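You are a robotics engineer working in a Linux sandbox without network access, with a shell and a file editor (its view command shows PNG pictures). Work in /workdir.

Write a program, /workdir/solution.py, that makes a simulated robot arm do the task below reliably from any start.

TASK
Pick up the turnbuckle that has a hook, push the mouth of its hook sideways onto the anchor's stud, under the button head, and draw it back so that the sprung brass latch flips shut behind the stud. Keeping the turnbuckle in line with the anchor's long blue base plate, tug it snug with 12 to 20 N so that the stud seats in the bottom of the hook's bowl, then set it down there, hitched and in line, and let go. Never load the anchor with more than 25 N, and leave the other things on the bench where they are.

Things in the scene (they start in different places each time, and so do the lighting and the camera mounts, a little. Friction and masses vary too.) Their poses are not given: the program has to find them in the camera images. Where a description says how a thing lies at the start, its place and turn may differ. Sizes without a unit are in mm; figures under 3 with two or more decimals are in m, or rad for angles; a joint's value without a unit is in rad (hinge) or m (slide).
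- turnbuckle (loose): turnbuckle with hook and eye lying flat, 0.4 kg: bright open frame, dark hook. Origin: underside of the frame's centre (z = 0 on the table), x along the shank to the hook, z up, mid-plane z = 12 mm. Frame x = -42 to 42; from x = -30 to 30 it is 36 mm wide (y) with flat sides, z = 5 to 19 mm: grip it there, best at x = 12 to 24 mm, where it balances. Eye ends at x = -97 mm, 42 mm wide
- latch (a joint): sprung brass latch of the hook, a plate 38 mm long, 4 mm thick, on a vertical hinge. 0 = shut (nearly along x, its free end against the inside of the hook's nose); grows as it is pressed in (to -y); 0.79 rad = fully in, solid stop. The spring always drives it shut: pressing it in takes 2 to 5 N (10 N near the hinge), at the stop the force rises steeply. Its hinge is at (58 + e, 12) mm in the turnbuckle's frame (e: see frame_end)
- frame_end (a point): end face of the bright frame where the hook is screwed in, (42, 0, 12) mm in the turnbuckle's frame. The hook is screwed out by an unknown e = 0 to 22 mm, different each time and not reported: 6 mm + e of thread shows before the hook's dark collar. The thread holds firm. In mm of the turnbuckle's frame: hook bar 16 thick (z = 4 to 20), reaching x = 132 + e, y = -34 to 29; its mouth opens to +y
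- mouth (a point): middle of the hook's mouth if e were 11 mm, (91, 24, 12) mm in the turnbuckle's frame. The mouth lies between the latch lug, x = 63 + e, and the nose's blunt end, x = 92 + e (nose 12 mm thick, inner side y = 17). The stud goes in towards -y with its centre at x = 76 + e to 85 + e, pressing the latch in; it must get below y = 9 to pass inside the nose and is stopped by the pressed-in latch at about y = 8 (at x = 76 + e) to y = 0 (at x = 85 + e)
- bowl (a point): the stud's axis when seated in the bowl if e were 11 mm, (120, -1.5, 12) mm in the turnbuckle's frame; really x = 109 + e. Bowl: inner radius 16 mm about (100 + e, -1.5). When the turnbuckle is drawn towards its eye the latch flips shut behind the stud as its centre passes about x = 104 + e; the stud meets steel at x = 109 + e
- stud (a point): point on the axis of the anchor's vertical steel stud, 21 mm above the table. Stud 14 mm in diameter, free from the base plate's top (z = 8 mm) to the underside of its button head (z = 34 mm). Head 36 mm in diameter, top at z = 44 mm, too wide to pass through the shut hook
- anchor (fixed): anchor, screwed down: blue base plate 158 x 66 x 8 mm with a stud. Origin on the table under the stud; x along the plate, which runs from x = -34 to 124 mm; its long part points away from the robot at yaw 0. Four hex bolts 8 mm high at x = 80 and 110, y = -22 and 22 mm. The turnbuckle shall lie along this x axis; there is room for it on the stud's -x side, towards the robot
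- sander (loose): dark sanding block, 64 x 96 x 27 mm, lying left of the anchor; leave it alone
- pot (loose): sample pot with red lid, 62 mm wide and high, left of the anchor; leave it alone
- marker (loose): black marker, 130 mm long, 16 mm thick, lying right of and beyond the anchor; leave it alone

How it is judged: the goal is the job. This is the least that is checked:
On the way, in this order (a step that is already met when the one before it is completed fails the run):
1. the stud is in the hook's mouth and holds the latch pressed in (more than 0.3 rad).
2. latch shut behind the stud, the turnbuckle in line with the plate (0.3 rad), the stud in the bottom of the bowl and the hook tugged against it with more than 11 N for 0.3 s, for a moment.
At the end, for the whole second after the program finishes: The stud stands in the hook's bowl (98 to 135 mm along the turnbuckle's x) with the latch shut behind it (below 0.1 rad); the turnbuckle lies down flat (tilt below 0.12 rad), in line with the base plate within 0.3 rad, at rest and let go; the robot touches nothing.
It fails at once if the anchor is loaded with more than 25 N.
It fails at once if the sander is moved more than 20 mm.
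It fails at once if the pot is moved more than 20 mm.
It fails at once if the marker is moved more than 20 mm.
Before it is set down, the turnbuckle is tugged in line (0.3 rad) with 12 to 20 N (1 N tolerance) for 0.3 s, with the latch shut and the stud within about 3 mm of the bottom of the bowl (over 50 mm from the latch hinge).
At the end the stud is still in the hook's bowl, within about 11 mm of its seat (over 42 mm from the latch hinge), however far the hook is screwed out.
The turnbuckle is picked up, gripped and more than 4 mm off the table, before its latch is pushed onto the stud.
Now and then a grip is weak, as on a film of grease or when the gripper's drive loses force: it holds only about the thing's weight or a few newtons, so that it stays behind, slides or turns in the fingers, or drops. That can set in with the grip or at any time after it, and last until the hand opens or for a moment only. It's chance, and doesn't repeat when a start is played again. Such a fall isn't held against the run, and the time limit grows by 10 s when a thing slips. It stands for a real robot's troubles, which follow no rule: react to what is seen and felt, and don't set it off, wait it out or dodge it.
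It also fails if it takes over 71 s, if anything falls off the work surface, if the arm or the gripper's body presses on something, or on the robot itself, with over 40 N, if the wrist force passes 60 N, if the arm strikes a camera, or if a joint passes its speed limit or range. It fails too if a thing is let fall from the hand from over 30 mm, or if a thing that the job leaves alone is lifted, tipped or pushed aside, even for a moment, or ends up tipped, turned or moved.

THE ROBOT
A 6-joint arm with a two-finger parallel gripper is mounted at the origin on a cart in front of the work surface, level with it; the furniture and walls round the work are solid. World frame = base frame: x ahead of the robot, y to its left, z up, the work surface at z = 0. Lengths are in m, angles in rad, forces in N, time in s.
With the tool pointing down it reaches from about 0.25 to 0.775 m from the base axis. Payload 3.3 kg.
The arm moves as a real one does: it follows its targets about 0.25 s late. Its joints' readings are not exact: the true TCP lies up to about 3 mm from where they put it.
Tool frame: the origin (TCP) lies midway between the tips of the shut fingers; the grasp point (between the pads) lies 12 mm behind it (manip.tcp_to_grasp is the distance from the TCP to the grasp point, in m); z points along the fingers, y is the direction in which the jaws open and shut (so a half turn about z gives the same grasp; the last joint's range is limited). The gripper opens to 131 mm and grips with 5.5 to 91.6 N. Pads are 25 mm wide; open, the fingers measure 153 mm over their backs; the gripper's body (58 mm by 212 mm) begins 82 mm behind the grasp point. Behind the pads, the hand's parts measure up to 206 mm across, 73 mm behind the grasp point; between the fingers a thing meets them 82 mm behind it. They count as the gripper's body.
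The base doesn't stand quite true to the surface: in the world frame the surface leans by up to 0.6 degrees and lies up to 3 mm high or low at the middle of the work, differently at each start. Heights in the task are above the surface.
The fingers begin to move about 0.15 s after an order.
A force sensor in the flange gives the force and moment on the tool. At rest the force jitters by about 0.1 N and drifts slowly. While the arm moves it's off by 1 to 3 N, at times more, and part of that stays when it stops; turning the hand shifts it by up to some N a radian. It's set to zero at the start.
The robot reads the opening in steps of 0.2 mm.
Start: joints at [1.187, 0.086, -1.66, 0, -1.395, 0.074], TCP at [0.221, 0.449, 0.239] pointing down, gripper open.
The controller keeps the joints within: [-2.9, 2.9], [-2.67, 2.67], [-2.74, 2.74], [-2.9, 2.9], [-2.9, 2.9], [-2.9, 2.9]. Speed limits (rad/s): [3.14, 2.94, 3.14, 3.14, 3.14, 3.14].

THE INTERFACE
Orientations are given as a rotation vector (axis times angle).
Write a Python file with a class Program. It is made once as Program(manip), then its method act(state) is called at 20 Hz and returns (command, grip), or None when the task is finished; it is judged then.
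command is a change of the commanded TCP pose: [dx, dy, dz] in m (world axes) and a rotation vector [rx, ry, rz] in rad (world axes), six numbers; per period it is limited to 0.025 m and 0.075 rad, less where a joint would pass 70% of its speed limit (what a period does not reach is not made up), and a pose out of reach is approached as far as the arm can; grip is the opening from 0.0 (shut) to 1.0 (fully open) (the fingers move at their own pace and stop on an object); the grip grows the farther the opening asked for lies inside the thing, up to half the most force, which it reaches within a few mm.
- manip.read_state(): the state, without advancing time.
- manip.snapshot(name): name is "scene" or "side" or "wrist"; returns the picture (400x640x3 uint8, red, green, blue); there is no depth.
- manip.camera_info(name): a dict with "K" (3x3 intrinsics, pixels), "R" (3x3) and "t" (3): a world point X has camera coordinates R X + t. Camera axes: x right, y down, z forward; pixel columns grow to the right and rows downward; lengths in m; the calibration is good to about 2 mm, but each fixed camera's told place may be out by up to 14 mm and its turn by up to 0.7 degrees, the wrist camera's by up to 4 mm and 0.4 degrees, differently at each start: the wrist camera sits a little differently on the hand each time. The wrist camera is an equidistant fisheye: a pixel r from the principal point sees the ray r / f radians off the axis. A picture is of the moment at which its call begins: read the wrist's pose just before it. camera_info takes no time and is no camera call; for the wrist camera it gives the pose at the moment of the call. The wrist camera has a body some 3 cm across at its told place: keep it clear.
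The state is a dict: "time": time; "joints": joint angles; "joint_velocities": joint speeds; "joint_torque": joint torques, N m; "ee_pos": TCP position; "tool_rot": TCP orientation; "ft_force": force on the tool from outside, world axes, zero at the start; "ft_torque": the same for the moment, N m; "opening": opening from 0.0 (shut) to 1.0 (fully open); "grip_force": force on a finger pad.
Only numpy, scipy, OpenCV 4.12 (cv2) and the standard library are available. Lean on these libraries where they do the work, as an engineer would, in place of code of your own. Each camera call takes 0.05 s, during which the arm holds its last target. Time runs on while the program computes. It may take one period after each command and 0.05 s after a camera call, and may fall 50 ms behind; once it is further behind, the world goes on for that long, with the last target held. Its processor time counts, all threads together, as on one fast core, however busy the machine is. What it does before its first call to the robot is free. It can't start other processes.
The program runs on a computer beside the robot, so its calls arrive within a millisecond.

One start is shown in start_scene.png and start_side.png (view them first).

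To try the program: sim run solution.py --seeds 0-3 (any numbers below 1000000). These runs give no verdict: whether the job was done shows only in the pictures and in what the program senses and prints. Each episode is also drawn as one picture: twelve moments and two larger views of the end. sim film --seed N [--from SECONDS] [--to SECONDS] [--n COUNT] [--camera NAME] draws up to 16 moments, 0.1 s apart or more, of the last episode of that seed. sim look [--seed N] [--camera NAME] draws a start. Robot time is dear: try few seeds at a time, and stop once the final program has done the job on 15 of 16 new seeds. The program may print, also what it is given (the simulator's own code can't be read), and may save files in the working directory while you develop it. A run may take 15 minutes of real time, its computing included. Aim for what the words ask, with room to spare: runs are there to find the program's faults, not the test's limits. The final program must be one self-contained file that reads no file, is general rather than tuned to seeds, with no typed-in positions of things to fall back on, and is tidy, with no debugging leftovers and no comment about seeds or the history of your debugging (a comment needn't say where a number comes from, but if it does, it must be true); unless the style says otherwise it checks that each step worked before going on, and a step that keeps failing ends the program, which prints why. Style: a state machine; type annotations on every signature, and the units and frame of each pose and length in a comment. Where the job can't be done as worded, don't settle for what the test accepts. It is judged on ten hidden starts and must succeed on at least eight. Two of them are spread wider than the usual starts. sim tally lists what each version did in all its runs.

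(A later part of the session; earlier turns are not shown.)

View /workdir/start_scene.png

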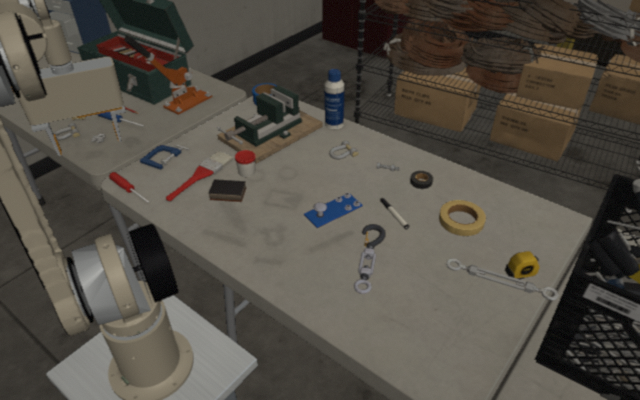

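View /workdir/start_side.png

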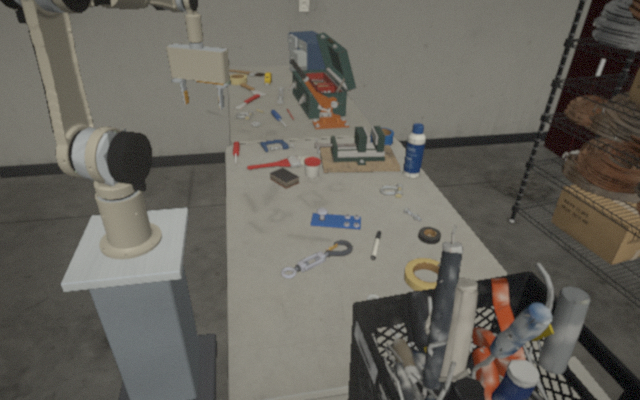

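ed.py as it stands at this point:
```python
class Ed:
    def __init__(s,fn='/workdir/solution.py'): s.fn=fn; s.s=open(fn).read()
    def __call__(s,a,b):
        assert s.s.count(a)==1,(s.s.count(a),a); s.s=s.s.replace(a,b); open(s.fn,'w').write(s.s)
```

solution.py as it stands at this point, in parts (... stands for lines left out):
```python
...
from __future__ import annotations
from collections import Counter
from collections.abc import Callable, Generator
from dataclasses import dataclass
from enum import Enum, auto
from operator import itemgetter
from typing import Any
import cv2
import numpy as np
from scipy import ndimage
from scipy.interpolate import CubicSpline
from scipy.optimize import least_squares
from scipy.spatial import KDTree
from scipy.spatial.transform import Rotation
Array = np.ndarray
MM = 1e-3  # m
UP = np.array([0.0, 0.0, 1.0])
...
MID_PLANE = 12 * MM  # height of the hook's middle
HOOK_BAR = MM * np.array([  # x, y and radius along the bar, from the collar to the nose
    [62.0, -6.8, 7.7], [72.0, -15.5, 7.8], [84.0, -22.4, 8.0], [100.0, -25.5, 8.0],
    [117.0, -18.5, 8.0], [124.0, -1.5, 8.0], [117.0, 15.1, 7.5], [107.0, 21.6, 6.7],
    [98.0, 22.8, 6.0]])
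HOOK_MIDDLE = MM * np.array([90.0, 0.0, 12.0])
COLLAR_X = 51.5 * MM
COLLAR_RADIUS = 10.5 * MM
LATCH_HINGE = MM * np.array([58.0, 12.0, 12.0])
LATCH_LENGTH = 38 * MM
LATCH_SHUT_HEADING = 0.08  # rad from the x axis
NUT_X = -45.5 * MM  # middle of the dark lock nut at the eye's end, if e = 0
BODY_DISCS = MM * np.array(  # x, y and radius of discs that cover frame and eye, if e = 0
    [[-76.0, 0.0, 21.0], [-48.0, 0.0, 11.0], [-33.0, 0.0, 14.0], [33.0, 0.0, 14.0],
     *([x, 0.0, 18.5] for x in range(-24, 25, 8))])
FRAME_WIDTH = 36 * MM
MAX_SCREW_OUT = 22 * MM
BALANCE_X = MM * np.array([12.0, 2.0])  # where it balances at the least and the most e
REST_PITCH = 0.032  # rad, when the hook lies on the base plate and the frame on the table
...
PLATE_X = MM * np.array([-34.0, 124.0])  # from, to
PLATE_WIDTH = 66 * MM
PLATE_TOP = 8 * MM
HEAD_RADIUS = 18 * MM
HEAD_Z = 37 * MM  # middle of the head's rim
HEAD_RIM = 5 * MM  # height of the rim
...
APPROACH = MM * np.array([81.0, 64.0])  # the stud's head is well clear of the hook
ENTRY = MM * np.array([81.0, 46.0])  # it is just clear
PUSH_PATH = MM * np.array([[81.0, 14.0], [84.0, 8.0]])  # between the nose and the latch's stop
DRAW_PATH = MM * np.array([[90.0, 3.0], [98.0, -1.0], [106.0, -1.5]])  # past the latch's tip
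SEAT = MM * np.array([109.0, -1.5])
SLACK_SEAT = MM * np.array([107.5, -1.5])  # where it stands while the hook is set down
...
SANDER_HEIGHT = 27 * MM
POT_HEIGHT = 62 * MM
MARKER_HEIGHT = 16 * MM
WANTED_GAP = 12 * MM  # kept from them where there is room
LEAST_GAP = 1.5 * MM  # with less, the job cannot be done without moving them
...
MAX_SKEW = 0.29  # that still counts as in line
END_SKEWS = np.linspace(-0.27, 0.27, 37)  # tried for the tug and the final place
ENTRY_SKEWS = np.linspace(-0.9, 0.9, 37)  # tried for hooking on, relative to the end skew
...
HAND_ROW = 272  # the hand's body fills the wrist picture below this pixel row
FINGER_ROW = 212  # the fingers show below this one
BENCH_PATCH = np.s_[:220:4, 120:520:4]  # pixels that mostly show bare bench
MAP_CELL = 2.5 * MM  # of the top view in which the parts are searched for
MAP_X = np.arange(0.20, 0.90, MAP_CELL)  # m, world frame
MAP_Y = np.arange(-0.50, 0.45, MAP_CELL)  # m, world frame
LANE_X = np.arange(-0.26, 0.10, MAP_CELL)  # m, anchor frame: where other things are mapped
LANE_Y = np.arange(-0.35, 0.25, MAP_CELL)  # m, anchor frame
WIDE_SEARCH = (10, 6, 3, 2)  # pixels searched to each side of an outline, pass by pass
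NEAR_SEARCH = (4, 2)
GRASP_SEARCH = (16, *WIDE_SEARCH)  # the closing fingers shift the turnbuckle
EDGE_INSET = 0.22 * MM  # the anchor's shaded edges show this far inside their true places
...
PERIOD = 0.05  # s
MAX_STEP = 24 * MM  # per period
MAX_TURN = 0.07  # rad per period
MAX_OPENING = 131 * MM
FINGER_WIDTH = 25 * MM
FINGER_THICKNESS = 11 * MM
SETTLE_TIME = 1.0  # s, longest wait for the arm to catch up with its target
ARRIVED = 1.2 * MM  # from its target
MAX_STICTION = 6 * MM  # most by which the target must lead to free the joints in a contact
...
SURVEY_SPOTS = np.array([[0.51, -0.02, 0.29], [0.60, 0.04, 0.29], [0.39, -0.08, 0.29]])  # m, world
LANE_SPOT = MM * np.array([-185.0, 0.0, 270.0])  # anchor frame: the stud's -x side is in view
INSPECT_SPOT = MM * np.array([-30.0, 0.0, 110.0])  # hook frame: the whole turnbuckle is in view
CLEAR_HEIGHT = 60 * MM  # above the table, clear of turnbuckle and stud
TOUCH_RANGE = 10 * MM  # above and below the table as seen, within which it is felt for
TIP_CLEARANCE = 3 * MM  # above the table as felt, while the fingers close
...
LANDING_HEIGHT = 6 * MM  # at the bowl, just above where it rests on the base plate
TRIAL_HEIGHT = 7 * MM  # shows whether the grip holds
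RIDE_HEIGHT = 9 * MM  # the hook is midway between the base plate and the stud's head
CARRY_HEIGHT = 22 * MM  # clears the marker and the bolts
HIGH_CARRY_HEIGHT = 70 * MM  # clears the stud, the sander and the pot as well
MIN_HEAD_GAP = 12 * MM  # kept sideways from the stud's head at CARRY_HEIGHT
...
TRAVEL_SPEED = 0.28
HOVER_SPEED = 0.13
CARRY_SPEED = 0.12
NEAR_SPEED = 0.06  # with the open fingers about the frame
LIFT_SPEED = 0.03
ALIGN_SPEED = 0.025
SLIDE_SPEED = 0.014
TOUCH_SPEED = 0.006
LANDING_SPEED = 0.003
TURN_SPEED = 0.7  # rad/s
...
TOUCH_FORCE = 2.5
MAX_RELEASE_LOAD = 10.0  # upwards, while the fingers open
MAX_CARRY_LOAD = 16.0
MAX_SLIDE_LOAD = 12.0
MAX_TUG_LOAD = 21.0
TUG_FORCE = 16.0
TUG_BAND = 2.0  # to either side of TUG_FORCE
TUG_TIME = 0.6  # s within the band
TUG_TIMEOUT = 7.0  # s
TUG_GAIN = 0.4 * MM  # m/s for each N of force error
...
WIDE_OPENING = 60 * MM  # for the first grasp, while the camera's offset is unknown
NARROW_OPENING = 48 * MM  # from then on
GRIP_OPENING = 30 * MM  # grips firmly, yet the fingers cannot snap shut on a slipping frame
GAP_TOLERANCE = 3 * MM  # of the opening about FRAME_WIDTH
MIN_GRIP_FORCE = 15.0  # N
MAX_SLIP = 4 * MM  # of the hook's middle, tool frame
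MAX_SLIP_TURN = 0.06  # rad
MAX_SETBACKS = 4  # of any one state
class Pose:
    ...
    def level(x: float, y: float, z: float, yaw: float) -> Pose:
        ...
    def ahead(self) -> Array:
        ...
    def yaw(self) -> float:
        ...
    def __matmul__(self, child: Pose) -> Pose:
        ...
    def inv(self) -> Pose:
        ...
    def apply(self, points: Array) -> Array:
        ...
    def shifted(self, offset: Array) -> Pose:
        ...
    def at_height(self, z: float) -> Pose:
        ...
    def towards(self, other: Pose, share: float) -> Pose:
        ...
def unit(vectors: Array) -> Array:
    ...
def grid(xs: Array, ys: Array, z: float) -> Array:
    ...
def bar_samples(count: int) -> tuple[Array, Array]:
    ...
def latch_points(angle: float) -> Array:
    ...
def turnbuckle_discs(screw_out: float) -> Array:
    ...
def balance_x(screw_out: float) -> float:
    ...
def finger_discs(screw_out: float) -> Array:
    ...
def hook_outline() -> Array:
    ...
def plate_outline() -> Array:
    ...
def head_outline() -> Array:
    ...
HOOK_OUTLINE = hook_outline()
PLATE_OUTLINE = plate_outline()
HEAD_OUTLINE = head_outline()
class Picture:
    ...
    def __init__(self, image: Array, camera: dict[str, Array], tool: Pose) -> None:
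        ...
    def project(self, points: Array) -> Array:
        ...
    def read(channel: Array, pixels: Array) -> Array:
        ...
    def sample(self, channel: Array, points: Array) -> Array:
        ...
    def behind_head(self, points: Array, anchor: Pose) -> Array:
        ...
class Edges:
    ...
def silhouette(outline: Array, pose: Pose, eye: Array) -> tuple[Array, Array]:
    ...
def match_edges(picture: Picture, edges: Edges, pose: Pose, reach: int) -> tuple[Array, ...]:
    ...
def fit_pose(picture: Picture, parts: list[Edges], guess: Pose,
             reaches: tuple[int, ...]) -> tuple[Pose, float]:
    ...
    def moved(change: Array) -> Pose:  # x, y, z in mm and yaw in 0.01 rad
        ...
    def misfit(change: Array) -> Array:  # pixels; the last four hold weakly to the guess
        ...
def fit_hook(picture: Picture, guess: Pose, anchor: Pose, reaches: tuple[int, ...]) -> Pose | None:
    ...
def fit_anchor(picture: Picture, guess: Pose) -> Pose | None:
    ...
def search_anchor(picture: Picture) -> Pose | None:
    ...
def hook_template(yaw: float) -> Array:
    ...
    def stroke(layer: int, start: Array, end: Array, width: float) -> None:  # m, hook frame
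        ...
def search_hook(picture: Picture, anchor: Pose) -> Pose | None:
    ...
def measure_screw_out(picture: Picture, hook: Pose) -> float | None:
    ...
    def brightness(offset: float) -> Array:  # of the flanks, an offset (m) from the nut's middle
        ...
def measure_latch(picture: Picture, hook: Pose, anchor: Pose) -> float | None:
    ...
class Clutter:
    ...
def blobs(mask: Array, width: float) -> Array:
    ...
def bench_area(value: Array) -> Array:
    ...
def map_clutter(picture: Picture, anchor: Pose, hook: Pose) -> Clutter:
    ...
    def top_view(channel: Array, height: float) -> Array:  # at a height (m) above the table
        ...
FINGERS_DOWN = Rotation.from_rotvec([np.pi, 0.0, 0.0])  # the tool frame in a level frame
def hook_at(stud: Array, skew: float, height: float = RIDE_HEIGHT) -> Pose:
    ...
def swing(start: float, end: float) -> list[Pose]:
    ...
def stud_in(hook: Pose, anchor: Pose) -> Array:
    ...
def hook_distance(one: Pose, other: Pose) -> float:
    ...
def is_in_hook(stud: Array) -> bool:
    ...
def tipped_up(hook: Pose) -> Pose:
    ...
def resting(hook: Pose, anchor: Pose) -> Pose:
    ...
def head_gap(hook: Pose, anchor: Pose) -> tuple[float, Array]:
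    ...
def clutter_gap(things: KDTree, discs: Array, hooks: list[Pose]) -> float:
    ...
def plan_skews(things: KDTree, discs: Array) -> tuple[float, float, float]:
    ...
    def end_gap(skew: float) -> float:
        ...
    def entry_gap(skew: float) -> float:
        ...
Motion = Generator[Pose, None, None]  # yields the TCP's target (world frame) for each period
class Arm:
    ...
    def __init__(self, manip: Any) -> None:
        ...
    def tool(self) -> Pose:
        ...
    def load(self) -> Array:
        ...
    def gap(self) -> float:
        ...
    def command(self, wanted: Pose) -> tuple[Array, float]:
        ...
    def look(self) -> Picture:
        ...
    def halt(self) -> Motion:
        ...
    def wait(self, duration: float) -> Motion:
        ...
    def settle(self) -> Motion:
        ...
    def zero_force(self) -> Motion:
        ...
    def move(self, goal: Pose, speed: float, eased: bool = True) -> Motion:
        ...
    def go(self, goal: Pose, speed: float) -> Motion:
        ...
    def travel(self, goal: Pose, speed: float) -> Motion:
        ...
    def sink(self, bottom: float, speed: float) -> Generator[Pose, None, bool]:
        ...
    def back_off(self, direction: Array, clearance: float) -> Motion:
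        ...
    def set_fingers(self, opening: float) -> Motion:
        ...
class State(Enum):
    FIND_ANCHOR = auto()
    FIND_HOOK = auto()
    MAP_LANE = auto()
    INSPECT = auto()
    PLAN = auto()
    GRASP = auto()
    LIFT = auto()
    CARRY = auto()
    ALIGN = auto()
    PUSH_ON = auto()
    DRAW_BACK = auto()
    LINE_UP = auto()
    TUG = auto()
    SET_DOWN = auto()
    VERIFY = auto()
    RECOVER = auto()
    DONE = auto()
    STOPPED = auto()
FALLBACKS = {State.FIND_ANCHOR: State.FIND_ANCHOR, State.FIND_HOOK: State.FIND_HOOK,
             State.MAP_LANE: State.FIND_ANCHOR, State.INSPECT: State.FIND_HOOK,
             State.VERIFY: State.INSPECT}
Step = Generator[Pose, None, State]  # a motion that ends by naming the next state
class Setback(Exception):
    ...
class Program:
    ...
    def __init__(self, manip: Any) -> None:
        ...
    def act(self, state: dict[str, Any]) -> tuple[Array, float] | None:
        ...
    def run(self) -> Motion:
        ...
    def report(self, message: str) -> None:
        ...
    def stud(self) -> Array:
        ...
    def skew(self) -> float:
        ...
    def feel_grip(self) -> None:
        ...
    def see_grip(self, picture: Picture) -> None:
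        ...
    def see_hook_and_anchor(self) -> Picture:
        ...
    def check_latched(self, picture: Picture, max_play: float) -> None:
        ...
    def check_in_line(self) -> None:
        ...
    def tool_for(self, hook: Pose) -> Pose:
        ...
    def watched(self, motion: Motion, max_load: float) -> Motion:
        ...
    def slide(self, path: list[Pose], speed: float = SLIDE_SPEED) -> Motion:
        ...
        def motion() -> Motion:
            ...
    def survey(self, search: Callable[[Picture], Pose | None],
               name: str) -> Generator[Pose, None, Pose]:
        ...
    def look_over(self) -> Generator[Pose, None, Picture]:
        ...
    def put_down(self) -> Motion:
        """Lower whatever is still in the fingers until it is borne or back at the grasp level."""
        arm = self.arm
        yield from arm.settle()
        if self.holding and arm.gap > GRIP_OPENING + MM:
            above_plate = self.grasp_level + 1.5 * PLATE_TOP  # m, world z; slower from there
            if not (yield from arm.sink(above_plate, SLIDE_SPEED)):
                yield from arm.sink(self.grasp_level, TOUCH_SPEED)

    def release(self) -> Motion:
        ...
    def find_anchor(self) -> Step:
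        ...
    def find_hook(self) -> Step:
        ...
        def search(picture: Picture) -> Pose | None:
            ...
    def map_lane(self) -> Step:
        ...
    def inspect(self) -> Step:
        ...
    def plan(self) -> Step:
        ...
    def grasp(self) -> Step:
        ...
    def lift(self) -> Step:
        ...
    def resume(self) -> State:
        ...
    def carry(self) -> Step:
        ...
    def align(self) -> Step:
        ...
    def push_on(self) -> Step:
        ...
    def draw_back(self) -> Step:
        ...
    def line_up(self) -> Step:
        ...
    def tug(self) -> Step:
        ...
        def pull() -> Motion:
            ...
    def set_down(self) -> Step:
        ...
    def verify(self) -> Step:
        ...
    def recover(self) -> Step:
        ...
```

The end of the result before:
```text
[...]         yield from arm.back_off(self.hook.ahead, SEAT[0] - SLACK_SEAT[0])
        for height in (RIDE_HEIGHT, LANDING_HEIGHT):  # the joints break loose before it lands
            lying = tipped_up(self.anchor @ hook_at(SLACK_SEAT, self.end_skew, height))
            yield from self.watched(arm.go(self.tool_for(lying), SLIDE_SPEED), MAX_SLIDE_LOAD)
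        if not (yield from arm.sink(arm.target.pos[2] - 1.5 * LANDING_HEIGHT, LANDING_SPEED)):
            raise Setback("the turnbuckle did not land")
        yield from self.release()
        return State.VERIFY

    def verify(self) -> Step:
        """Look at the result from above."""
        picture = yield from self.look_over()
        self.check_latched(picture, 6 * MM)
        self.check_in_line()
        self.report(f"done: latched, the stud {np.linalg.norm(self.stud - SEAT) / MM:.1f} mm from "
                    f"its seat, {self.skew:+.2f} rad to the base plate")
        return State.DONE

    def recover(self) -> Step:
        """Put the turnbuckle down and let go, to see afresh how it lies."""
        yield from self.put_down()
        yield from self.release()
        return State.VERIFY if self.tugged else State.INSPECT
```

```bash
cd /workdir && python3 - <<'E'
from ed import Ed
rep=Ed()
rep("""            above_plate = self.grasp_level + 1.5 * PLATE_TOP  # m, world z; slower from there
            if not (yield from arm.sink(above_plate, SLIDE_SPEED)):
""","""            low = self.grasp_level + CARRY_HEIGHT  # m, world z; a sagging hook can land from here
            if not (yield from arm.sink(low, SLIDE_SPEED)):
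""")
E
grep -n "a sagging hook" solution.py; awk 'length>100' solution.py; cp solution.py final_v2.py; sim run solution.py --seeds 504-507
```

```text
956:            low = self.grasp_level + CARRY_HEIGHT  # m, world z; a sagging hook can land from here
seed 504: ran (37.86 s, 0.26 s of it while the program computed)
  peaks (forces smoothed over 0.04 s; joint_speed as a share of its limit): {'wrist_N': 17.25, 'joint_speed': 0.45}
  printed:
      7.1 s  hooking on at +0.00 rad and tugging at +0.00 rad to the base plate, at least 12 mm clear of other things
     30.4 s  tugged snug with 15.2 N
     36.5 s  done: latched, the stud 1.3 mm from its seat, -0.01 rad to the base plate
seed 505: ran (37.64 s, 0.24 s of it while the program computed)
  peaks (forces smoothed over 0.04 s; joint_speed as a share of its limit): {'wrist_N': 17.01, 'joint_speed': 0.34}
  printed:
      7.5 s  hooking on at +0.00 rad and tugging at +0.00 rad to the base plate, at least 12 mm clear of other things
     30.4 s  tugged snug with 15.4 N
     36.3 s  done: latched, the stud 1.4 mm from its seat, -0.00 rad to the base plate
seed 506: ran (51.84 s, 0.24 s of it while the program computed)
  peaks (forces smoothed over 0.04 s; joint_speed as a share of its limit): {'wrist_N': 16.78, 'joint_speed': 0.3}
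  printed:
      7.2 s  hooking on at +0.00 rad and tugging at +0.00 rad to the base plate, at least 12 mm clear of other things
     14.4 s  LIFT failed: the hook has slipped 5 mm in the fingers
     44.9 s  tugged snug with 14.5 N
     50.5 s  done: latched, the stud 2.1 mm from its seat, -0.00 rad to the base plate
seed 507: ran (35.63 s, 0.23 s of it while the program computed)
  peaks (forces smoothed over 0.04 s; joint_speed as a share of its limit): {'wrist_N': 17.39, 'joint_speed': 0.3}
  printed:
      6.8 s  hooking on at +0.00 rad and tugging at +0.00 rad to the base plate, at least 12 mm clear of other things
     28.7 s  tugged snug with 15.4 N
     34.3 s  done: latched, the stud 1.5 mm from its seat, -0.00 rad to the base plate
seed 504 drawn, picture: /workdir/pics/film_45_504.png
seed 505 drawn, picture: /workdir/pics/film_45_505.png
seed 506 drawn, picture: /workdir/pics/film_45_506.png
seed 507 drawn, picture: /workdir/pics/film_45_507.png
4 run
```

View /workdir/pics/film_45_504.png

View /workdir/pics/film_45_505.png

View /workdir/pics/film_45_506.png

View /workdir/pics/film_45_507.png

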